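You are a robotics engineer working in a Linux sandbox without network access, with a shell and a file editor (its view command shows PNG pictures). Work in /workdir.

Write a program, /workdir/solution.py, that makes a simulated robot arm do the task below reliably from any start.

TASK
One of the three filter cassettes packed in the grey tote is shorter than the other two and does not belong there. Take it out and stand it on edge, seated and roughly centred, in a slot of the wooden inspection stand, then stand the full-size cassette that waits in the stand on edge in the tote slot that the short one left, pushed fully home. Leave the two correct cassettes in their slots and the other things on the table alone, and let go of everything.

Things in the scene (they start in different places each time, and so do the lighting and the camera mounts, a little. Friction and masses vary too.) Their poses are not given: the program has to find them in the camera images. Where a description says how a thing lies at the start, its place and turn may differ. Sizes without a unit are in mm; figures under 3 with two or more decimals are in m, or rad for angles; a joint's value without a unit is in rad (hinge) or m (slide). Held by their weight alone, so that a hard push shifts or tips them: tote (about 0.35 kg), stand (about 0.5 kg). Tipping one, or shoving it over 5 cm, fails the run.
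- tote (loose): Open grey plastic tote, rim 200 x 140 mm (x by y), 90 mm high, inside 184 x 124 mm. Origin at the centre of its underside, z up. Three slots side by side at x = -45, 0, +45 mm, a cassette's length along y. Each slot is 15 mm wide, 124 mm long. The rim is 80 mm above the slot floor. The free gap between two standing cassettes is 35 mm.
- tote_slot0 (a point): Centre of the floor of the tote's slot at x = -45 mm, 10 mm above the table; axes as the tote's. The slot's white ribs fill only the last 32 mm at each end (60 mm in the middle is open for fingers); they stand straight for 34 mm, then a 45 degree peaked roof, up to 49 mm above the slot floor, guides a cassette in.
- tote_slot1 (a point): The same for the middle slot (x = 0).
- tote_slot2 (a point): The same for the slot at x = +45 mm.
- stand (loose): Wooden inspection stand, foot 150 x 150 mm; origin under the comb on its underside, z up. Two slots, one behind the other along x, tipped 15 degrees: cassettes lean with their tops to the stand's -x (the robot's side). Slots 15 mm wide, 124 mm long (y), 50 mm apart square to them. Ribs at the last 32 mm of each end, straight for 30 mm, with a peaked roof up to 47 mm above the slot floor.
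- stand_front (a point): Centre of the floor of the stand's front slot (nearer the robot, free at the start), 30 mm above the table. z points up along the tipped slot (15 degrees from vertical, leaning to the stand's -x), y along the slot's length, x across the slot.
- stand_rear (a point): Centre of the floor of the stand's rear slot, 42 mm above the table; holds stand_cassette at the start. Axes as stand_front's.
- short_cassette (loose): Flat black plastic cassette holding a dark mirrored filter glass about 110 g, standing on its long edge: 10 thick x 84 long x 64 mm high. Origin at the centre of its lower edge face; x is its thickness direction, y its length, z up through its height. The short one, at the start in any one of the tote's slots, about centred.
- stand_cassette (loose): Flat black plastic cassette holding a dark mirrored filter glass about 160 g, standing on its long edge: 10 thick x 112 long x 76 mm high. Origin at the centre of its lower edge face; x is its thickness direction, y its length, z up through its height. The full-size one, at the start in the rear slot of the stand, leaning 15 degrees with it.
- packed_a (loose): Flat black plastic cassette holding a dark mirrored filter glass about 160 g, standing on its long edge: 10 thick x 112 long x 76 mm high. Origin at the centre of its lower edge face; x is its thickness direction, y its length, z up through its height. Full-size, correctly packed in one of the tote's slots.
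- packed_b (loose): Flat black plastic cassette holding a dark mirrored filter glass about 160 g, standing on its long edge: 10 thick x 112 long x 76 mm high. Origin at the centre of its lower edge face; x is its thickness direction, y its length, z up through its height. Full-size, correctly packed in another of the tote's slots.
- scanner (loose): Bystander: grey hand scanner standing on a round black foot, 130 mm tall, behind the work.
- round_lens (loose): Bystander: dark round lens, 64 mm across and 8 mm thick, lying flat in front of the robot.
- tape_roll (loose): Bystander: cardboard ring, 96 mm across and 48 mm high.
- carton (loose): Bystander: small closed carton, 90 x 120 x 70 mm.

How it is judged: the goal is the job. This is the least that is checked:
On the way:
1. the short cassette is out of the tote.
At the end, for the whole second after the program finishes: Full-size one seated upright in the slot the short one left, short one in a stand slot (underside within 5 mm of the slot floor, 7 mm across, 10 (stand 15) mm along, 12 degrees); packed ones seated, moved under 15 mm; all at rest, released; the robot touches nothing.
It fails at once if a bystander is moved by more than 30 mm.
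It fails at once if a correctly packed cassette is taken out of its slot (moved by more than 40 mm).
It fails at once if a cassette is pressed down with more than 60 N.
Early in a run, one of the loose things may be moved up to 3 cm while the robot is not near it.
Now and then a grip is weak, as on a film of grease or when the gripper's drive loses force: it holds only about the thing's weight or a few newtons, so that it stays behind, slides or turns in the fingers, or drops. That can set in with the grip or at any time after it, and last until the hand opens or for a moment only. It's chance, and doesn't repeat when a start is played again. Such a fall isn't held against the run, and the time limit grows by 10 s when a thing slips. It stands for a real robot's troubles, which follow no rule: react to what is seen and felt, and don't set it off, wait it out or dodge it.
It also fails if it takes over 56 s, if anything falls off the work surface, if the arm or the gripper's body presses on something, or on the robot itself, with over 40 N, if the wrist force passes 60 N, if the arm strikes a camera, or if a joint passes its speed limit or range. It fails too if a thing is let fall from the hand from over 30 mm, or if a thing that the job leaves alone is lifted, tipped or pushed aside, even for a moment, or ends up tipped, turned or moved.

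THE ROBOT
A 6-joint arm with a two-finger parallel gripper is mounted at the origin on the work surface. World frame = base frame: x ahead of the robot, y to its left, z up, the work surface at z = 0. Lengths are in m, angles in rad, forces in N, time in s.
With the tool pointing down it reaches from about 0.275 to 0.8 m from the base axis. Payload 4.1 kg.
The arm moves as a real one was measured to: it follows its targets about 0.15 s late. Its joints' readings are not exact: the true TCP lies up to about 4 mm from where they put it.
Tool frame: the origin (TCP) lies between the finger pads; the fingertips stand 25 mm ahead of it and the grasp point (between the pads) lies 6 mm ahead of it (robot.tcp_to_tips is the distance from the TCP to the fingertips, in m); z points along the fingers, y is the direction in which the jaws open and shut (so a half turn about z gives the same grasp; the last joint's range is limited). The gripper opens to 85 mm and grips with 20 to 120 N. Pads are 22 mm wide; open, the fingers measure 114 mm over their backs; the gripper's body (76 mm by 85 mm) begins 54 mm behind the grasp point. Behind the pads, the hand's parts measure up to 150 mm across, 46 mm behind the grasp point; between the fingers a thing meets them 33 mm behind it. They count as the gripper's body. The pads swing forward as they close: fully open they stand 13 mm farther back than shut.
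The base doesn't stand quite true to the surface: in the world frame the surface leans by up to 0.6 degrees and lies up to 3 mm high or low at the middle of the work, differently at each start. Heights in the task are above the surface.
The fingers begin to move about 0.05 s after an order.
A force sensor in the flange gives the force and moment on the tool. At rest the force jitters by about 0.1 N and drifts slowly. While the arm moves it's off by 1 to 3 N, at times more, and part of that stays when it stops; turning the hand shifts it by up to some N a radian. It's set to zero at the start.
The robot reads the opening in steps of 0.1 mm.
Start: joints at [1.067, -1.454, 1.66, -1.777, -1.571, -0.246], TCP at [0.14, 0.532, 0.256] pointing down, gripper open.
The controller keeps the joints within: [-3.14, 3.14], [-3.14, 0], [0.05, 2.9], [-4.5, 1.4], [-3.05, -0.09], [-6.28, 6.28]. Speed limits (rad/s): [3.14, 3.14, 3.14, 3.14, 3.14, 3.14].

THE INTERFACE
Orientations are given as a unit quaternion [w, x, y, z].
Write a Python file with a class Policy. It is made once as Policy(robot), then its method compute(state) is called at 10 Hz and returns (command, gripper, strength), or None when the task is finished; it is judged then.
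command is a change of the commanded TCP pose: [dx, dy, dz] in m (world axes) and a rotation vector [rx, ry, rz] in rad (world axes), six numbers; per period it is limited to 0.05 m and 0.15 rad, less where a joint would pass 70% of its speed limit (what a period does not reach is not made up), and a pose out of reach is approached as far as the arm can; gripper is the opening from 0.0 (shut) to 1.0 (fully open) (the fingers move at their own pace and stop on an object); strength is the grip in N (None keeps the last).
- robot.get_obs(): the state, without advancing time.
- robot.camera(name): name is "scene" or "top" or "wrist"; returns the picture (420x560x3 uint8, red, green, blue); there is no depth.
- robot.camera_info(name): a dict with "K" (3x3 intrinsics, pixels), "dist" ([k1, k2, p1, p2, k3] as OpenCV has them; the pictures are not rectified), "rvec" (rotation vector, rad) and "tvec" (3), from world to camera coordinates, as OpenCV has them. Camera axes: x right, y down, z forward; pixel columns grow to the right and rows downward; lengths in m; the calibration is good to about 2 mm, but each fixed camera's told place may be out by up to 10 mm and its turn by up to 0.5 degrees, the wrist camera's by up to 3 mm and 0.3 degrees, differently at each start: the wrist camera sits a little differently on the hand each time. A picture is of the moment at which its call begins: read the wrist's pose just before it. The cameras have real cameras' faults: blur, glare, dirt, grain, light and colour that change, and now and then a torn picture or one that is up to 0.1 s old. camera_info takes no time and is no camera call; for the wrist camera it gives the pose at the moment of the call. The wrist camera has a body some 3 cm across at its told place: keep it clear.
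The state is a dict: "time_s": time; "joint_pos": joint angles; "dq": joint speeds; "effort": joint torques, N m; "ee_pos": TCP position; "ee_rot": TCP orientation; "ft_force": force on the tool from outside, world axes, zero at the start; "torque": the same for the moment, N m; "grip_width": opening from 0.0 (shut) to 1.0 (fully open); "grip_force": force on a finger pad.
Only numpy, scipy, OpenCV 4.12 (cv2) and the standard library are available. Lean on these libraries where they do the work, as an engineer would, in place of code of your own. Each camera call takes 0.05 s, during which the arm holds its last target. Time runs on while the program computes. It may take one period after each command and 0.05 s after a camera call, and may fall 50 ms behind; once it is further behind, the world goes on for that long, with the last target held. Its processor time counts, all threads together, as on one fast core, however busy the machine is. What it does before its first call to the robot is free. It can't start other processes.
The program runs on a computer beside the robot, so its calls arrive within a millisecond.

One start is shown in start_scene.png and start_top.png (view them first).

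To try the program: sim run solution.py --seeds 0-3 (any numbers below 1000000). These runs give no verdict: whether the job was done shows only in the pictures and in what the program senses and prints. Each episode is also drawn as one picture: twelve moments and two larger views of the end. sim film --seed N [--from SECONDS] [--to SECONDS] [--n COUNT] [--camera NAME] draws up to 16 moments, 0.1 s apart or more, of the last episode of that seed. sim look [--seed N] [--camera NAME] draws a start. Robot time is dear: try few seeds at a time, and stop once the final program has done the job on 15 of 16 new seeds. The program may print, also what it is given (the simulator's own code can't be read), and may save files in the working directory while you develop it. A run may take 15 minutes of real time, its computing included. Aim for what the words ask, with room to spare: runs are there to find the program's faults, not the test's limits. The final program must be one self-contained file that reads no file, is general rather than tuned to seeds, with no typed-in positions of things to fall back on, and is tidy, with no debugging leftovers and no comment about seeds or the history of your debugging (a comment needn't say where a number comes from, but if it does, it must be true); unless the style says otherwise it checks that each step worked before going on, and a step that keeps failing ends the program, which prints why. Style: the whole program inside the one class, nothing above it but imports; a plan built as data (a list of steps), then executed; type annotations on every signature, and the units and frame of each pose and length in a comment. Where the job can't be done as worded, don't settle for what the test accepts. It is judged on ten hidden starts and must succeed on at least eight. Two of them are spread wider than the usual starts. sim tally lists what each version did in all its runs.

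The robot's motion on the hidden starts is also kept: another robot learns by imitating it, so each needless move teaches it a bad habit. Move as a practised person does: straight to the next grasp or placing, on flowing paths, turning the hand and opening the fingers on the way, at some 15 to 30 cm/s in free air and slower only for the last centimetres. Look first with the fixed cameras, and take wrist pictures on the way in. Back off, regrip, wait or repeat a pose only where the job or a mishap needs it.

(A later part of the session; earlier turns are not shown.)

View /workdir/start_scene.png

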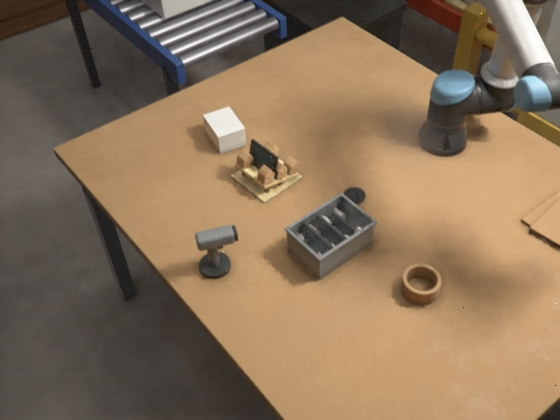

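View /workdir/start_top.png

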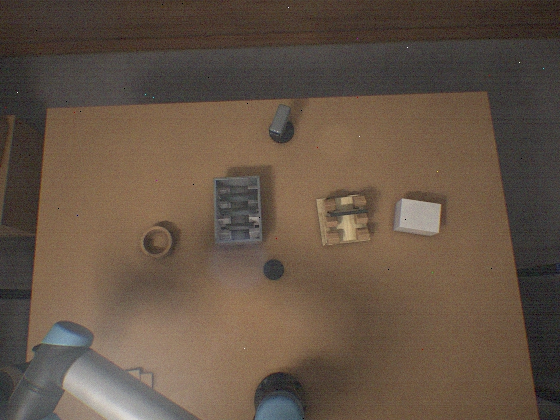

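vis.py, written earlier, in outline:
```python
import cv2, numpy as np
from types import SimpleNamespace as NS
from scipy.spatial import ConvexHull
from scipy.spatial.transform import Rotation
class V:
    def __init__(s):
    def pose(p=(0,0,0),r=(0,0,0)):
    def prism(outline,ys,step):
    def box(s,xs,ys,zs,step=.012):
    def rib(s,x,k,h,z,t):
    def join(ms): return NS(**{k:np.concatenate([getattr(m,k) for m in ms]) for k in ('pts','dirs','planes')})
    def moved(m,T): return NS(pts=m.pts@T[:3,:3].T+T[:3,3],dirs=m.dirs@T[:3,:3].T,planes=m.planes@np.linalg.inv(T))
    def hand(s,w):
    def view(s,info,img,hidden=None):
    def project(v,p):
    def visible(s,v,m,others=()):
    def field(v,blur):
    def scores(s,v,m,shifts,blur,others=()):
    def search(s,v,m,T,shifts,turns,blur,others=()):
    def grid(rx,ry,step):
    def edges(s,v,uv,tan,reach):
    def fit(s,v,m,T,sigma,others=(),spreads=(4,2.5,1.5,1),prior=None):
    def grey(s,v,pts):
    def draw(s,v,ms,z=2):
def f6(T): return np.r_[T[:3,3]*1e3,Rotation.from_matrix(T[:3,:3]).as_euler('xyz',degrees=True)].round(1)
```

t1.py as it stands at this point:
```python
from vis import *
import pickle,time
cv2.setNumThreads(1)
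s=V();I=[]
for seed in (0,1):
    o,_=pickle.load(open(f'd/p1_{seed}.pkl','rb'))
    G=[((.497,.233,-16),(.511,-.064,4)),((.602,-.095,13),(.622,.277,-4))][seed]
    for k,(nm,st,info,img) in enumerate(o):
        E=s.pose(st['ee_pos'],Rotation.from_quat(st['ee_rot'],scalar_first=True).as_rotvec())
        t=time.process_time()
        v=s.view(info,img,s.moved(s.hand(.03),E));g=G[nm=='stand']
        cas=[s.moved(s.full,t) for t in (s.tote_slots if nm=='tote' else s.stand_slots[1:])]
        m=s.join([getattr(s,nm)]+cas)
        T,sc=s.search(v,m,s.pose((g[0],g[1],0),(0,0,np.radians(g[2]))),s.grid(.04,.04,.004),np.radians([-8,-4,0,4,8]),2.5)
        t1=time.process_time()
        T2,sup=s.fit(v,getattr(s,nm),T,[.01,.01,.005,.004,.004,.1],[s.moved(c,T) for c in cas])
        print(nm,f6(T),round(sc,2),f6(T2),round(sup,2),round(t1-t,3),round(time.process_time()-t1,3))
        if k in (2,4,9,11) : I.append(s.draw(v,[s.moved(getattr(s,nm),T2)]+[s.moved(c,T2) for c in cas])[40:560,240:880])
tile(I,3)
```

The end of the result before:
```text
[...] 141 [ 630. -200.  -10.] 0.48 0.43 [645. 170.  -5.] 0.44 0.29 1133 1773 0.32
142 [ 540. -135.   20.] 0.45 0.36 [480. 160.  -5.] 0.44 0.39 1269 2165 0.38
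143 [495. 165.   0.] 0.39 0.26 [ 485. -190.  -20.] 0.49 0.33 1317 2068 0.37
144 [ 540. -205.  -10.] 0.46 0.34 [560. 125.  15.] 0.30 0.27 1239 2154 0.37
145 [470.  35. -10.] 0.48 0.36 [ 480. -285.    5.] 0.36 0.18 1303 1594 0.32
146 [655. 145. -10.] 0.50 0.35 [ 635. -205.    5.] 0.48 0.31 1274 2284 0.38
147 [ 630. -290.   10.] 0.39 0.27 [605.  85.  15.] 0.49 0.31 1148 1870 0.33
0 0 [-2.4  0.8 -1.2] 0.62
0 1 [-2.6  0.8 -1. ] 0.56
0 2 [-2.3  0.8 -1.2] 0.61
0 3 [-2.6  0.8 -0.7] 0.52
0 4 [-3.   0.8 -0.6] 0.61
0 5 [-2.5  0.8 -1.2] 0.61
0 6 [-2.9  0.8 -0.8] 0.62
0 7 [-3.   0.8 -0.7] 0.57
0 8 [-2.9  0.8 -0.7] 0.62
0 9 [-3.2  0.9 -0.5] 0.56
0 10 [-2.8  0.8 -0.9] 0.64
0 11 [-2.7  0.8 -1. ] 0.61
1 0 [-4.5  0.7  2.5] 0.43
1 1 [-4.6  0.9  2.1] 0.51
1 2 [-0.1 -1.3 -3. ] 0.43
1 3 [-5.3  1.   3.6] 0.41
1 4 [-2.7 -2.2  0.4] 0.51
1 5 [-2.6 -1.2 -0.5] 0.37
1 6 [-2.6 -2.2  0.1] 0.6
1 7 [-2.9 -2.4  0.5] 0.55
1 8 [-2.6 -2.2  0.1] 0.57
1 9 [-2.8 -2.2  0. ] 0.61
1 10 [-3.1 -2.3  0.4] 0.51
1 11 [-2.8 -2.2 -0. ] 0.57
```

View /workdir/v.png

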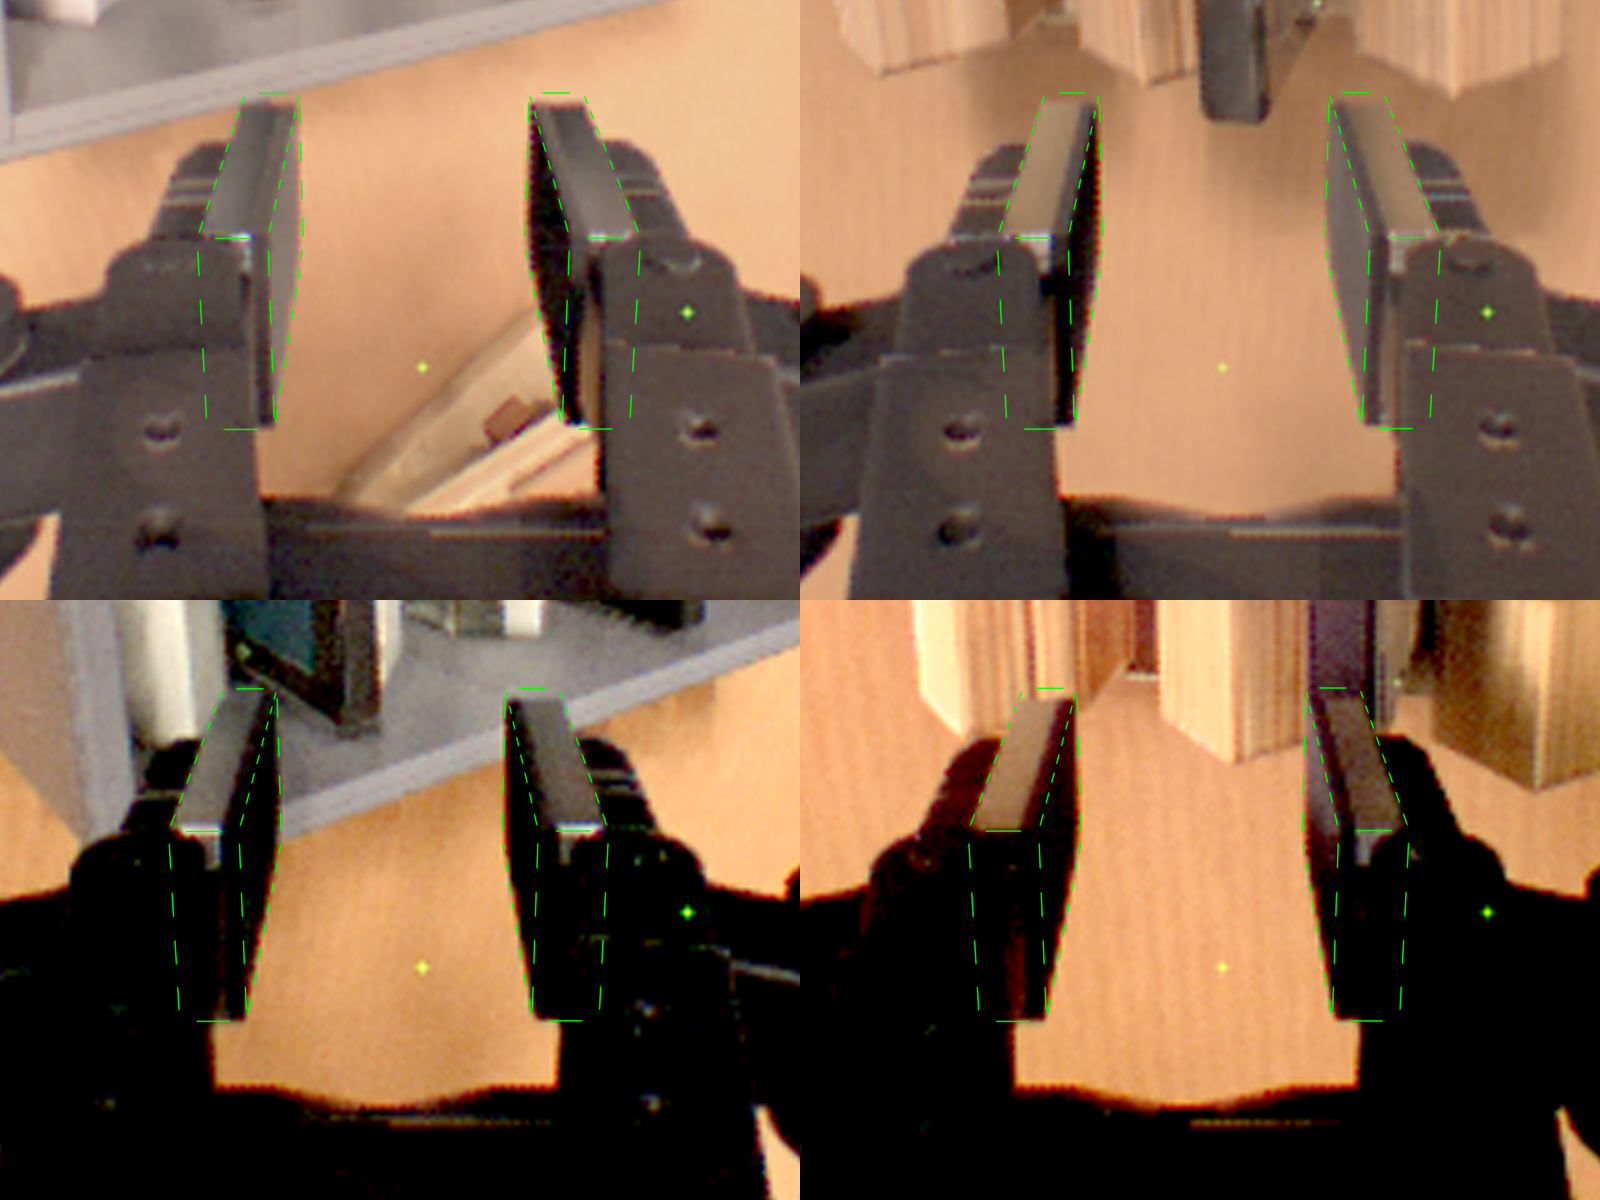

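```bash
cd /workdir; cat > t3.py <<'E'
from vis import *
import pickle,time,glob
cv2.setNumThreads(1)
s=V();I=[]
def sub(m,k): return NS(pts=m.pts[k],dirs=m.dirs[k],planes=m.planes)
def cls(v,T):
    out=[]
    for sl in s.tote_slots:
        r=[]
        for m,l,h,ry in ((s.short,.042,.064,.012),(s.full,.056,.076,.006)):
            top=m.pts[:,2]>h-1e-4;G=s.grid(.003,ry,.001)@T[:3,:3].T;o=[s.moved(s.tote,T)]
            ends=sub(m,top&(abs(m.pts[:,1])>l-1e-4));sides=sub(m,top&(abs(m.pts[:,1])<l-1e-4)&(abs(m.pts[:,1])>l-.02))
            r.append((s.scores(v,s.moved(ends,T@sl),G,.7,o)+s.scores(v,s.moved(sides,T@sl),G,.7,o)).max()/2)
        out.append(r)
    out=np.array(out);return out[:,0],out[:,1],out[:,0]-out[:,1]
for seed in (0,1):
    o,_=pickle.load(open(f'd/p1_{seed}.pkl','rb'))
    p=pickle.load(open(sorted(glob.glob('d/p0*'))[1-seed],'rb'))
    g=[(.497,.233,-16),(.615,-.108,15)][seed]
    vs=[s.view(p[n][0],p[n][1][0]) for n in ('top','scene')]
    for k,(nm,st,info,img) in enumerate(o[:6]):
        E=s.pose(st['ee_pos'],Rotation.from_quat(st['ee_rot'],scalar_first=True).as_rotvec())
        vs.append(s.view(info,img,s.moved(s.hand(.03),E)))
    for v in vs:
        T,sc=s.search(v,s.tote,s.pose((g[0],g[1],0),(0,0,np.radians(g[2]))),s.grid(.04,.04,.004),np.radians([-4,0,4]),1.5)
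        T,sup=s.fit(v,s.tote,T,[.01,.01,.005,.004,.004,.1])
        print(f6(T),round(sc,2),*cls(v,T))
E
OPENBLAS_NUM_THREADS=1 python3 t3.py
```

```text
[500.5 236.9   0.1   0.    0.  -17. ] 0.51 [0.16 0.2  0.31] [0.4  0.39 0.41] [-0.25 -0.19 -0.09]
[485.2 235.6  -1.1   0.1  -0.  -16.2] 0.43 [0.28 0.29 0.26] [0.35 0.36 0.18] [-0.08 -0.07  0.09]
[495.5 234.2   6.1   0.2  -0.  -16.4] 0.64 [0.44 0.2  0.46] [0.4  0.48 0.19] [ 0.04 -0.28  0.27]
[496.  233.8   6.6   0.2   0.  -16.3] 0.58 [0.4  0.42 0.46] [0.42 0.43 0.23] [-0.02 -0.01  0.24]
[495.8 234.2   6.4   0.2   0.3 -16.5] 0.47 [0.16 0.14 0.58] [0.73 0.64 0.31] [-0.56 -0.5   0.28]
[501.1 232.1   0.3  -0.1   0.2 -16.5] 0.49 [0.41 0.44 0.35] [0.34 0.36 0.27] [0.07 0.08 0.08]
[495.3 234.6   5.6   0.2   0.2 -16.5] 0.33 [0.17 0.24 0.73] [0.56 0.55 0.36] [-0.4  -0.31  0.37]
[495.7 234.1   6.3   0.2   0.  -16.5] 0.44 [0.4  0.14 0.49] [0.7  0.67 0.43] [-0.3  -0.53  0.05]
[606.9 -93.1  -2.2   0.    0.   15. ] 0.48 [0.27 0.36 0.29] [0.51 0.33 0.56] [-0.23  0.03 -0.27]
[630.3 -95.5  -1.8   0.   -0.1  16.1] 0.53 [0.37 0.42 0.35] [0.52 0.35 0.48] [-0.16  0.07 -0.13]
[ 615.6 -108.2    1.1    0.1    0.    15.7] 0.59 [0.46 0.68 0.48] [0.45 0.35 0.45] [0.01 0.33 0.04]
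[ 615.8 -108.4    1.5    0.     0.    15.7] 0.5 [0.48 0.48 0.49] [0.46 0.37 0.43] [0.02 0.12 0.06]
[ 615.6 -108.5    1.7    0.    -0.    15.5] 0.66 [0.43 0.69 0.4 ] [0.44 0.31 0.6 ] [-0.    0.38 -0.2 ]
[ 615.9 -108.3    1.2   -0.     0.1   15.7] 0.48 [0.49 0.46 0.41] [0.46 0.19 0.43] [ 0.03  0.27 -0.02]
[ 616.  -108.9    0.3   -0.1    0.1   15.6] 0.46 [0.22 0.64 0.34] [0.7  0.24 0.78] [-0.47  0.4  -0.44]
[ 615.6 -108.1    2.5    0.1   -0.    15.5] 0.61 [0.31 0.5  0.46] [0.43 0.52 0.46] [-0.12 -0.02  0.  ]
```

```bash
cd /workdir; cat > v1pol.py <<'E'
class Base(V):
    OPEN=.028; GRIP=25.; CARRY=.15; DEPTH={'short':.030,'full':.034}; H={'short':.064,'full':.076}
    def __init__(s,robot):
        cv2.setNumThreads(1)
        V.__init__(s); s.robot=robot; s.steps=s.run(); s.at={}; s.held=None; s.opening=s.OPEN
        s.down=s.pose(r=np.pi*np.array([1,1,0])/np.sqrt(2)); s.mount=np.zeros(3); s.votes=np.zeros(3); s.speed=0.; s.fixes={}
        s.pads=s.join([s.box((-.011,.011),(k*s.OPEN/2,k*(s.OPEN/2+.007)),(-.014,.0225),.005) for k in (-1,1)])
    def compute(s,st):
        s.state=st; return next(s.steps,None)
    def tool(s,st=None):
        st=st or s.state; return s.pose(st['ee_pos'],Rotation.from_quat(st['ee_rot'],scalar_first=True).as_rotvec())
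    @staticmethod
    def delta(a,b): return np.r_[b[:3,3]-a[:3,3],Rotation.from_matrix(b[:3,:3]@a[:3,:3].T).as_rotvec()]
    def shifted(s,T,d):
        o=s.pose(r=d[3:])@T;o[:3,3]=T[:3,3]+d[:3];return o
    def order(s,T):
        d=s.delta(s.cmd,T);s.cmd=T;return d,s.opening/.085,s.GRIP
    def shot(s,name):
        st=s.robot.get_obs();info=s.robot.camera_info(name);img=s.robot.camera(name);E=s.tool(st)
        s.pics.append(dict(name=name,st=st,info=dict(info),img=img,tag=s.tag,at=dict(s.at),held=s.held,mount=s.mount.copy(),slot=s.votes.argmax()))
        if name!='wrist': return s.view(info,img)
        info['tvec']=info['tvec']+cv2.Rodrigues(info['rvec'])[0]@E[:3,:3]@s.mount
        v=s.view(info,img,s.moved(s.hand(st['grip_width']*.085),E));v.tool=E;v.speed=s.speed;return v
    def vote(s,v,T):
        out=[]
        sub=lambda m,k:NS(pts=m.pts[k],dirs=m.dirs[k],planes=m.planes)
        o=[s.moved(s.tote,T)]
        for sl in s.tote_slots:
            r=[]
            for m,l,h,ry in ((s.short,.042,.064,.008),(s.full,.056,.076,.006)):
                top=m.pts[:,2]>h-1e-4;G=s.grid(.002,ry,.001)@T[:3,:3].T
                ends=sub(m,top&(abs(m.pts[:,1])>l-1e-4));sides=sub(m,top&(abs(m.pts[:,1])<l-1e-4)&(abs(m.pts[:,1])>l-.02))
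                r.append((s.scores(v,s.moved(ends,T@sl),G,.7,o)+s.scores(v,s.moved(sides,T@sl),G,.7,o)).max()/2)
            out.append(r[0]-r[1])
        return np.array(out)
    def contents(s,name):
        if name=='stand': return [s.moved(getattr(s,c),T) for c,(h,T) in s.seat.items() if h==name]
        k=s.votes.argmax()
        return [s.moved(s.full,T) for i,T in enumerate(s.tote_slots) if i!=k]+[s.moved(getattr(s,c),T) for c,(h,T) in s.seat.items() if h==name]
    def survey(s):
        v=s.shot('top');v2=s.shot('scene')
        c=s.pose((.55,0,0));G=s.grid(.22,.45,.005);turns=np.radians(np.arange(-45,46,5))
        g=s.grey(v,G+[.55,0,.07]).reshape(-1,89)
        T,_=s.search(v,s.tote,c,G[(cv2.blur(g,(19,19))>.45).ravel()],turns,1.2)
        T,_=s.fit(v,s.tote,T,[.01,.01,1e-4,1e-4,1e-4,.1],spreads=(1.5,1))
        s.seat={'full':('stand',s.stand_slots[1]@s.pose((-.0025,0,0)))}
        m=s.join([s.stand]+s.contents('stand'))
        ok=(cv2.dilate(g,np.ones((9,9)))>.3).ravel()&(np.linalg.norm(G+c[:3,3]-T[:3,3],axis=1)>.14)
        S,_=s.search(v,m,c,G[ok],turns,1.2)
        S,_=s.fit(v,m,S,[.01,.01,1e-4,1e-4,1e-4,.1],spreads=(1.5,1))
        T2,_=s.search(v2,s.tote,T,s.grid(.04,.04,.004),[0],1.2);T2,_=s.fit(v2,s.tote,T2,[.01,.01,1e-4,1e-4,1e-4,.03],spreads=(1.5,1))
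        a,b=s.vote(v,T),s.vote(v2,T2);s.votes=(a+b)/2;s.at=dict(tote=T,stand=S)
        s.seat['short']=('tote',s.tote_slots[s.votes.argmax()])
        s.say('survey',f6(T),f6(S),a,b)
    def locate(s,v,name,cas=None):
        m=getattr(s,name);T=s.at[name];fx=s.fixes.setdefault(name,[])
        held=[s.moved(getattr(s,s.held),v.tool@s.in_hand)] if s.held else []
        al=s.join([m]+s.contents(name))
        if len(fx)<2: T,sc=s.search(v,al,T,s.grid(.05,.05,.005),np.radians([-8,-4,0,4,8]),1.5,held)
        G=s.grid(.006,.009,.003);G=np.vstack([G+[0,0,z] for z in (-.008,-.004,0,.004,.008)])
        T,sc=s.search(v,al,T,G,np.radians([-1.5,0,1.5]),1.5,held)
        T,sup=s.fit(v,m,T,[.01,.01,.01,.002,.002,.1],held+[s.moved(c,T) for c in s.contents(name)],(2.5,1.5,1))
        fx.append((np.r_[T[:3,3],np.arctan2(T[1,0],T[0,0])],1/(.03+v.speed)))
        X=np.array([f[0] for f in fx[-5:]]);w=np.array([f[1] for f in fx[-5:]])
        q=np.quantile(X,.5,axis=0,weights=w,method='inverted_cdf');s.at[name]=s.pose(q[:3],(0,0,q[3]))
        msg=[]
        if cas=='short':
            a=s.vote(v,T);s.votes+=a;s.seat['short']=('tote',s.tote_slots[s.votes.argmax()]);msg=[a]
        if cas:
            o=[s.moved(m,T)];C0=T@s.seat[cas][1]
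            C,_=s.search(v,getattr(s,cas),C0,s.grid(.002,.008,.001)@C0[:3,:3].T,[0],.7,o)
            C,cs=s.fit(v,getattr(s,cas),C,[.0015,.006,.0003,.001,.015,.01],o,(1.5,1),C0)
            s.seat[cas]=(name,np.linalg.inv(T)@C);msg+=[f6(s.seat[cas][1]),round(cs,2)]
        s.say(name,'z%.3f v%.2f'%(v.tool[2,3],v.speed),f6(T),'%.2f %.2f'%(sc,sup),*msg)
    def path(s,route):
        # route: (pose, blend radius, speed on the leg that ends here)
        X=np.array([s.delta(route[0][0],r[0]) for r in route]);W=np.array([1,1,1,.2,.2,.2])
        L=np.linalg.norm(np.diff(X,axis=0)*W,axis=1)+1e-9
        u=np.linspace(0,1,21)[1:,None];P=[X[:1]];cap=[[route[1][2]]]
        for i in range(1,len(X)):
            last=i==len(X)-1
            a=X[i] if last else X[i]+(X[i-1]-X[i])*min(route[i][1]/L[i-1],1 if i==1 else .5)
            P.append(P[-1][-1]*(1-u)+a*u);cap.append([route[i][2]]*20)
            if not last:
                b=X[i]+(X[i+1]-X[i])*min(route[i][1]/L[i],1 if i==len(X)-2 else .5)
                P.append(a*(1-u)**2+2*u*(1-u)*X[i]+b*u*u);cap.append([max(route[i][2],route[i+1][2])]*20)
        P=np.vstack(P);cap=np.concatenate(cap);d=np.diff(P,axis=0)*W;ds=np.linalg.norm(d,axis=1)+1e-9
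        return P,np.r_[0,np.cumsum(ds)],cap
    def travel(s,route,watch=None,end=0.):
        start=s.cmd;u=0.;k=0
        while True:
            P,S,cap=s.path([(start,0,0)]+route());idx=np.arange(len(S));cap[-1]=end
            at=lambda d:s.shifted(start,np.array([np.interp(d,S,c) for c in P.T]))
            d=np.interp(u,idx,S);err=s.delta(at(d),s.cmd)
            ahead=idx>=min(int(u)+1,idx[-1]);A=.5
            lim=np.maximum(cap[ahead],np.sqrt(cap[ahead]**2+2*A*(S[ahead]-d)+(A*.05)**2)-A*.05).min()
            s.speed=min(s.speed+.07,lim);d=min(d+s.speed*.1+1e-6,S[-1]);u=np.interp(d,S,idx)
            n=np.linalg.norm(err*[1,1,1,.2,.2,.2])+1e-9;err*=max(0,1-min(.012,.4*n+.0005)/n)
            yield s.order(s.shifted(at(d),err))
            if d>=S[-1]-1e-4 and not err.any(): s.speed=end;return
            k+=1
            if watch and watch(k,d,S[-1]-d): return
    def grasp(s,c): return s.pose((0,0,s.H[c]-s.DEPTH[c]+.025))@s.down
    def above(s,T,z): return T@s.pose((0,0,(z-T[2,3])/T[2,2]))
    def pick(s,c,first):
        h=s.seat[c][0];goal=lambda:s.at[h]@s.seat[c][1]@s.grasp(c);s.tag='reach_'+c;st=s.cmd
        def watch(k,d,left):
            if first and k==6:
                v=s.shot('wrist');v.hidden=[];G=s.grid(.005,.005,.001)@v.tool[:3,:3].T
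                T,_=s.search(v,s.pads,v.tool,G,[0],.7);T,sup=s.fit(v,s.pads,T,[.003,.003,.003,1e-5,1e-5,1e-5],spreads=(2,1.5,1))
                m=(np.linalg.inv(v.tool)@T)[:3,3];s.mount[1]=m[1];s.say('mount',m*1e3,sup)
            elif (.03<left<.2 and k>6 if first else left>.02) and k%2==0: s.locate(s.shot('wrist'),h,c)
        if first: route=lambda:[(s.above(goal(),.22),.07,.3),(goal(),0,.12)]
        else: route=lambda:[(st@s.pose((0,0,-.075)),.022,.15),(goal()@s.pose((0,0,-.067)),.022,.15),(goal(),0,.1)]
        yield from s.travel(route,watch)
        s.tag='close_'+c;yield s.order(s.cmd);s.opening=0
        for k in range(10):
            yield s.order(s.cmd)
            if s.state['grip_force']>10: break
        s.held=c;s.in_hand=np.linalg.inv(s.grasp(c));del s.seat[c]
        s.locate(s.shot('wrist'),h)
        s.say('grip',s.state['grip_width']*85,s.state['grip_force'],s.state['ft_force'])
    def place(s,c,h,slot):
        s.tag='carry_'+c;st=s.cmd;z=s.CARRY+s.in_hand[2,3];s.fixes[h]=s.fixes.get(h,[])[-1:]
        goal=lambda:s.at[h]@slot@s.pose((0,0,.004))@np.linalg.inv(s.in_hand)
        F=[]
        def watch(k,d,left):
            F.append(s.state['ft_force'])
            if left<.09 and np.linalg.norm(F[-1]-np.median(F[-8:],0))>8: s.say('BUMP',left,F[-1]);return True
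            if .01<left<.2 and k%2==0: s.locate(s.shot('wrist'),h)
            elif left>.2 and k%4==0: s.shot('wrist')
            elif left>.2 and k==10: s.shot('scene')
        yield from s.travel(lambda:[(s.above(st,z),.05,.18),(s.above(goal(),z),.05,.3),(goal(),0,.1)],watch,.01)
        s.tag='seat_'+c;f0=np.median(F[-8:],0)
        for k in range(12):
            if -(s.state['ft_force']-f0)@s.cmd[:3,2]>3.5: break
            yield s.order(s.cmd@s.pose((0,0,.001)))
        s.seat[c]=(h,np.linalg.inv(s.at[h])@s.tool()@s.in_hand);s.speed=0
        s.say('seated',k,f6(np.linalg.inv(slot)@s.seat[c][1]),s.state['ft_force']-f0)
        s.tag='open_'+c;s.opening=s.OPEN;s.held=None
        yield s.order(s.tool())
        yield s.order(s.cmd)
    def run(s):
        s.cmd=s.tool();s.tag='survey';s.survey()
        yield from s.pick('short',True)
        yield from s.place('short','stand',s.stand_slots[0])
        yield from s.pick('full',False)
        yield from s.place('full','tote',s.tote_slots[s.votes.argmax()])
        st=s.cmd;s.tag='leave'
        yield from s.travel(lambda:[(st@s.pose((0,0,-.09)),0,.2)])
        yield s.order(s.cmd)
        s.locate(s.shot('wrist'),'tote','full');s.shot('scene');s.shot('top')
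import pickle,time
class Policy(Base):
    def __init__(s,r):
        s.pics=[];s.tag='';s.f=None;super().__init__(r)
    def say(s,*a): print('%.2f'%s.state['time_s'],*a)
    def compute(s,st):
        if not s.f:
            k='%05d'%(abs(s.robot.camera_info('top')['tvec'][1])*1e7%1e5);s.f=open('d/r_%s.pkl'%k,'wb');print('KEY',k)
        c=super().compute(st)
        pickle.dump(dict(st=st,tag=s.tag,cmd=s.cmd,pics=s.pics),s.f);s.f.flush();s.pics=[]
        return c
E
cat vis.py v1pol.py > dev1.py; sim run dev1.py --seeds 0-2
```

```text
seed 0: ran (16.1 s, 0.3 s of it while the program computed)
  peaks (forces smoothed over 0.04 s; joint_speed as a share of its limit): {'wrist_N': 18.05, 'joint_speed': 0.36}
  printed:
    KEY 76710
    0.00 survey [500.3 237.    0.    0.   -0.  -17.1] [510.  -66.9  -0.   -0.    0.    7.6] [-0.3  -0.28 -0.26] [-0.01 -0.1   0.1 ]
    1.00 mount [-2.82  0.73  0.34] 0.6035967901857944
    2.25 tote z0.222 v0.30 [494.3 233.9   5.6   0.1   0.  -16.4] 0.61 0.50 [ 0.02 -0.11  0.21] [45.4 -1.  10.  -0.  -0.2  0. ] 0.7
    2.50 tote z0.194 v0.21 [494.5 233.8   6.1   0.1  -0.  -16.3] 0.69 0.59 [-0.18  0.02  0.28] [44.7 -1.2 10.   0.  -0.1 -0.4] 0.63
    2.75 tote z0.157 v0.12 [494.8 233.6   6.5   0.1  -0.  -16.3] 0.69 0.56 [-0.16  0.   -0.05] [44.7 -1.1 10.   0.  -0.1 -0.1] 0.6
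    3.00 tote z0.130 v0.12 [495.3 233.4   3.9   0.1   0.  -16.4] 0.64 0.54 [-0.14 -0.18 -0.06] [44.4 -1.4 10.   0.  -0.2 -0.2] 0.67
    3.75 tote z0.075 v0.00 [495.9 233.1   5.9  -0.    0.1 -16.4] 0.64 0.59
    3.75 grip 9.459484777517565 33.00882160663605 [-0.89  0.38  2.99]
    5.60 stand z0.209 v0.30 [507.8 -68.3   3.4   0.   -0.    7.7] 0.48 0.34
    5.85 stand z0.205 v0.24 [508.  -68.    3.8  -0.   -0.    8. ] 0.58 0.43
    6.10 stand z0.179 v0.14 [508.5 -68.5   3.    0.   -0.    8. ] 0.65 0.43
    6.35 stand z0.154 v0.10 [508.3 -68.4   3.8   0.   -0.    7.8] 0.61 0.37
    6.60 stand z0.134 v0.10 [508.1 -68.4   4.2  -0.   -0.    7.8] 0.63 0.41
    7.55 seated 5 [ 0.   0.   0.5  0.  -0.   0. ] [-5.62  2.81 12.52]
    7.95 stand z0.096 v0.14 [507.6 -68.5   3.9   0.1  -0.    7.9] 0.58 0.39 [ 23.4   0.4  42.3   0.  -15.8  -0.2] 0.73
    8.20 stand z0.120 v0.15 [508.5 -68.4   4.3   0.    0.    7.9] 0.56 0.36 [ 22.6   0.3  42.    0.1 -16.   -0.3] 0.78
    8.45 stand z0.149 v0.15 [508.1 -68.5   4.7   0.   -0.    7.8] 0.57 0.38 [ 22.7   0.4  42.    0.1 -15.9  -0.3] 0.8
    8.70 stand z0.168 v0.15 [508.1 -68.5   4.    0.    0.    7.8] 0.55 0.36 [ 22.8   0.2  42.    0.1 -15.8  -0.4] 0.81
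    8.95 stand z0.160 v0.10 [508.2 -68.6   4.8   0.    0.    8. ] 0.54 0.39 [ 22.5   0.3  41.9   0.1 -16.   -0.4] 0.76
    9.80 stand z0.111 v0.00 [507.9 -68.6   4.1   0.   -0.    7.8] 0.55 0.39
    9.80 grip 9.566978922716626 29.46150094270706 [-2.54  0.11  1.77]
    11.45 tote z0.217 v0.30 [495.  235.2   7.3   0.1   0.  -16.5] 0.68 0.50
    11.70 tote z0.215 v0.26 [494.9 234.6   7.    0.   -0.  -16.4] 0.66 0.57
    11.95 tote z0.192 v0.16 [494.9 234.    6.7   0.1  -0.  -16.3] 0.70 0.62
    12.20 tote z0.164 v0.10 [494.8 233.7   6.8   0.    0.  -16.3] 0.67 0.57
    12.45 tote z0.143 v0.10 [494.7 233.6   6.7   0.   -0.  -16.3] 0.65 0.57
    12.70 tote z0.123 v0.10 [494.6 233.6   6.6   0.1  -0.  -16.4] 0.69 0.51
    13.65 seated 6 [ 0.   0.  -0.5  0.  -0.  -0. ] [-1.54 -1.37  6.62]
    14.65 tote z0.170 v0.00 [494.4 233.9   6.4   0.1   0.  -16.3] 0.70 0.60 [44.5  0.6  9.5  0.  -0.2 -0.5] 0.61
seed 1: ran (17.83 s, 0.38 s of it while the program computed)
  peaks (forces smoothed over 0.04 s; joint_speed as a share of its limit): {'wrist_N': 10.81, 'joint_speed': 0.3}
  printed:
    KEY 66949
    0.00 survey [606.6 -93.   -0.    0.    0.   15. ] [622.3 275.4  -0.    0.    0.   -3.2] [-0.33  0.02 -0.35] [-0.17  0.05 -0.16]
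    1.08 mount [-2.69 -2.32  1.33] 0.5999379397959616
    3.13 tote z0.224 v0.30 [ 617.9 -107.8    1.3   -0.     0.    15.7] 0.67 0.71 [0.03 0.   0.02] [-2. -8. 10.  0.  0. -0.] 0.0
    3.38 tote z0.206 v0.24 [ 618.  -108.     1.1    0.     0.    15.6] 0.58 0.63 [0.02 0.11 0.02] [ 0.5 -1.6 10.  -0.  -0.1  0.1] 0.76
    3.63 tote z0.167 v0.14 [ 618.  -108.     1.2    0.     0.    15.6] 0.72 0.74 [ 0.04 -0.01  0.13] [ 0.1 -1.6 10.   0.   0.  -0.3] 0.82
    3.88 tote z0.138 v0.12 [ 617.8 -108.1    1.4    0.     0.    15.6] 0.74 0.74 [ 0.07 -0.    0.11] [ 0.3 -1.4 10.  -0.   0.1 -0.2] 0.92
    4.73 tote z0.071 v0.00 [ 617.9 -108.1    1.8   -0.     0.    15.6] 0.80 0.71
    4.73 grip 9.459484777517565 28.62309157848358 [1.95 1.29 1.07]
    6.83 stand z0.209 v0.30 [631.  265.4   4.    0.    0.1  -3.1] 0.58 0.56
    7.08 stand z0.208 v0.27 [630.9 265.4   3.3   0.    0.1  -3.4] 0.58 0.55
    7.33 stand z0.190 v0.17 [630.6 265.    2.6  -0.    0.1  -2.9] 0.62 0.58
    7.58 stand z0.161 v0.10 [631.  264.3   1.9  -0.    0.1  -3. ] 0.60 0.50
    7.83 stand z0.141 v0.10 [631.3 264.2   1.5  -0.    0.1  -3. ] 0.58 0.49
    8.08 stand z0.121 v0.10 [631.2 264.1   2.1  -0.    0.1  -3.1] 0.57 0.48
    9.03 seated 6 [-0.1 -0.  -0.6 -0.   0.   0. ] [-3.4  -2.24  7.63]
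    9.43 stand z0.093 v0.14 [630.8 264.2   4.3  -0.    0.1  -3.1] 0.50 0.45 [ 21.9   3.   41.8  -0.  -15.7   0. ] 0.72
    9.68 stand z0.117 v0.15 [631.6 264.1   1.8  -0.    0.1  -3.2] 0.51 0.48 [ 21.8   2.8  41.7   0.  -15.6  -0. ] 0.75
    9.93 stand z0.146 v0.15 [631.2 264.2   1.7  -0.    0.1  -3.2] 0.57 0.52 [ 22.1   2.7  41.8  -0.  -15.3   0.1] 0.81
    10.18 stand z0.165 v0.15 [631.  264.3   2.5  -0.    0.1  -3.2] 0.58 0.53 [ 22.    2.7  41.8  -0.1 -15.3   0.2] 0.82
    10.43 stand z0.158 v0.10 [631.4 263.9   1.6  -0.    0.1  -3.1] 0.62 0.59 [ 22.1   2.9  41.8  -0.  -15.3   0. ] 0.81
    11.28 stand z0.109 v0.00 [631.4 263.8   1.3  -0.    0.1  -2.9] 0.55 0.54
    11.28 grip 9.566978922716626 30.578413009643555 [ 1.44 -0.15  0.8 ]
    13.13 tote z0.217 v0.30 [ 591.6 -117.8   -4.4    0.    -0.    15.3] 0.79 0.80
    13.38 tote z0.216 v0.28 [ 618.2 -108.1    1.2    0.     0.    15.7] 0.61 0.67
    13.63 tote z0.200 v0.18 [ 618.  -108.1    1.     0.     0.    15.7] 0.69 0.71
    13.88 tote z0.170 v0.10 [ 618.1 -108.1    1.5   -0.     0.    15.5] 0.69 0.73
    14.13 tote z0.148 v0.10 [ 618.  -108.1    1.4   -0.     0.    15.7] 0.70 0.75
    14.38 tote z0.128 v0.10 [ 617.9 -108.1    1.7   -0.     0.    15.6] 0.75 0.75
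    14.63 tote z0.108 v0.10 [ 617.9 -108.     1.8   -0.    -0.    15.6] 0.78 0.75
    15.38 seated 5 [ 0.1 -0.   0.6 -0.  -0.   0. ] [-1.76  0.94  8.85]
    16.38 tote z0.166 v0.00 [ 618.1 -108.     1.5   -0.    -0.    15.7] 0.71 0.71 [ 0.6  5.9 10.6 -0.   0.2  0.2] 0.86
seed 2: ran (16.36 s, 0.26 s of it while the program computed)
  peaks (forces smoothed over 0.04 s; joint_speed as a share of its limit): {'wrist_N': 32.56, 'joint_speed': 0.23}
  printed:
    KEY 92199
    0.00 survey [506.9  63.4  -0.    0.   -0.  -13.8] [ 528.2 -251.2    0.     0.     0.   -15.7] [-0.08 -0.17 -0.22] [-0.01 -0.16 -0.07]
    0.96 mount [-3.5   0.19  1.31] 0.6280846725323457
    2.21 tote z0.227 v0.30 [501.8  58.8   0.9   0.    0.  -14.2] 0.66 0.64 [0.23 0.07 0.06] [-46.4  -1.8  10.   -0.   -0.5   0.1] 0.53
    2.46 tote z0.219 v0.29 [501.5  58.9   1.7   0.   -0.  -14.1] 0.56 0.48 [0.23 0.11 0.02] [-45.6   0.4  10.    0.   -0.4   0. ] 0.5
    2.71 tote z0.187 v0.19 [501.2  58.6   1.6   0.    0.  -14.1] 0.70 0.62 [ 0.02  0.07 -0.22] [-45.    1.3  10.   -0.   -0.4   0. ] 0.62
    2.96 tote z0.152 v0.12 [501.2  58.6   1.7   0.   -0.  -14. ] 0.74 0.61 [ 0.02  0.09 -0.15] [-45.3  -6.7  10.    0.   -0.1  -0. ] 0.74
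    3.21 tote z0.126 v0.12 [501.1  58.5   1.7   0.   -0.  -14. ] 0.75 0.58 [-0.04  0.06 -0.1 ] [-45.1  -7.7  10.   -0.   -0.1   0. ] 0.73
    3.96 tote z0.071 v0.00 [500.6  59.    0.2   0.1  -0.1 -14. ] 0.74 0.52
    3.96 grip 9.459484777517565 28.184795379638672 [ 1.59 -0.9   1.56]
    5.61 stand z0.209 v0.30 [ 523.9 -253.9    4.3    0.     0.   -14.9] 0.62 0.47
    5.86 stand z0.209 v0.30 [ 525.1 -255.6   -0.2    0.    -0.   -15.5] 0.57 0.45
    6.11 stand z0.198 v0.20 [ 524.8 -255.9   -0.4    0.    -0.   -15.1] 0.64 0.42
    6.36 stand z0.169 v0.10 [ 525.2 -256.2   -1.5   -0.    -0.   -15.5] 0.64 0.38
    6.61 stand z0.147 v0.10 [ 525.6 -256.2   -3.3    0.    -0.   -15.3] 0.66 0.41
    6.86 stand z0.127 v0.10 [ 524.8 -255.9   -1.    -0.    -0.   -15.6] 0.69 0.42
    7.71 seated 4 [ 0.4 -0.1  2.  -0.  -0.1  0. ] [-13.36   8.18  24.69]
    8.11 stand z0.092 v0.14 [ 524.2 -256.2    0.1    0.    -0.   -15.4] 0.62 0.39 [ 20.    1.2  41.3   0.1 -14.7  -0.3] 0.71
    8.36 stand z0.116 v0.15 [ 524.7 -256.     0.    -0.     0.1  -15.6] 0.62 0.37 [ 18.9   0.7  41.    0.1 -14.   -0.4] 0.75
    8.61 stand z0.145 v0.15 [ 524.5 -256.1    0.4   -0.    -0.   -15.5] 0.62 0.37 [ 18.5   0.9  40.9   0.1 -13.5  -0.4] 0.74
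    8.86 stand z0.164 v0.15 [ 524.8 -256.    -0.3   -0.    -0.   -15.4] 0.56 0.37 [ 17.4   1.1  40.7   0.2 -12.7  -0.7] 0.75
    9.11 stand z0.156 v0.10 [ 525.  -255.9   -1.2   -0.    -0.   -15.1] 0.60 0.42 [ 18.4   0.4  40.9   0.2 -12.8  -0.6] 0.9
    9.96 stand z0.107 v0.00 [ 523.2 -255.7   -1.8   -0.    -0.1  -15.5] 0.63 0.47
    9.96 grip 9.67447306791569 24.261006116867065 [ 4.51 -2.04  3.55]
    11.81 tote z0.216 v0.29 [501.1  60.4   2.    0.    0.  -14. ] 0.66 0.47
    12.06 tote z0.202 v0.19 [501.2  58.9   1.3   0.    0.  -13.9] 0.70 0.52
    12.31 tote z0.171 v0.10 [501.3  58.7   1.7   0.   -0.  -14. ] 0.70 0.59
    12.56 tote z0.149 v0.10 [501.2  58.7   1.8   0.   -0.  -14. ] 0.70 0.61
    12.81 tote z0.129 v0.10 [501.2  58.8   1.7   0.   -0.  -14. ] 0.71 0.56
    13.06 tote z0.110 v0.10 [501.1  58.5   1.7   0.   -0.  -14. ] 0.74 0.56
    13.91 seated 6 [ 0.1 -0.  -0.4 -0.  -0.  -0. ] [-3.48 -1.22 13.87]
    14.91 tote z0.165 v0.00 [501.3  58.5   1.8   0.   -0.  -14. ] 0.72 0.60 [-44.6   3.9   9.6  -0.    0.1   0.3] 0.76
seed 0 drawn, picture: /workdir/pics/film_7_0.png
seed 1 drawn, picture: /workdir/pics/film_7_1.png
seed 2 drawn, picture: /workdir/pics/film_7_2.png
3 run
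```

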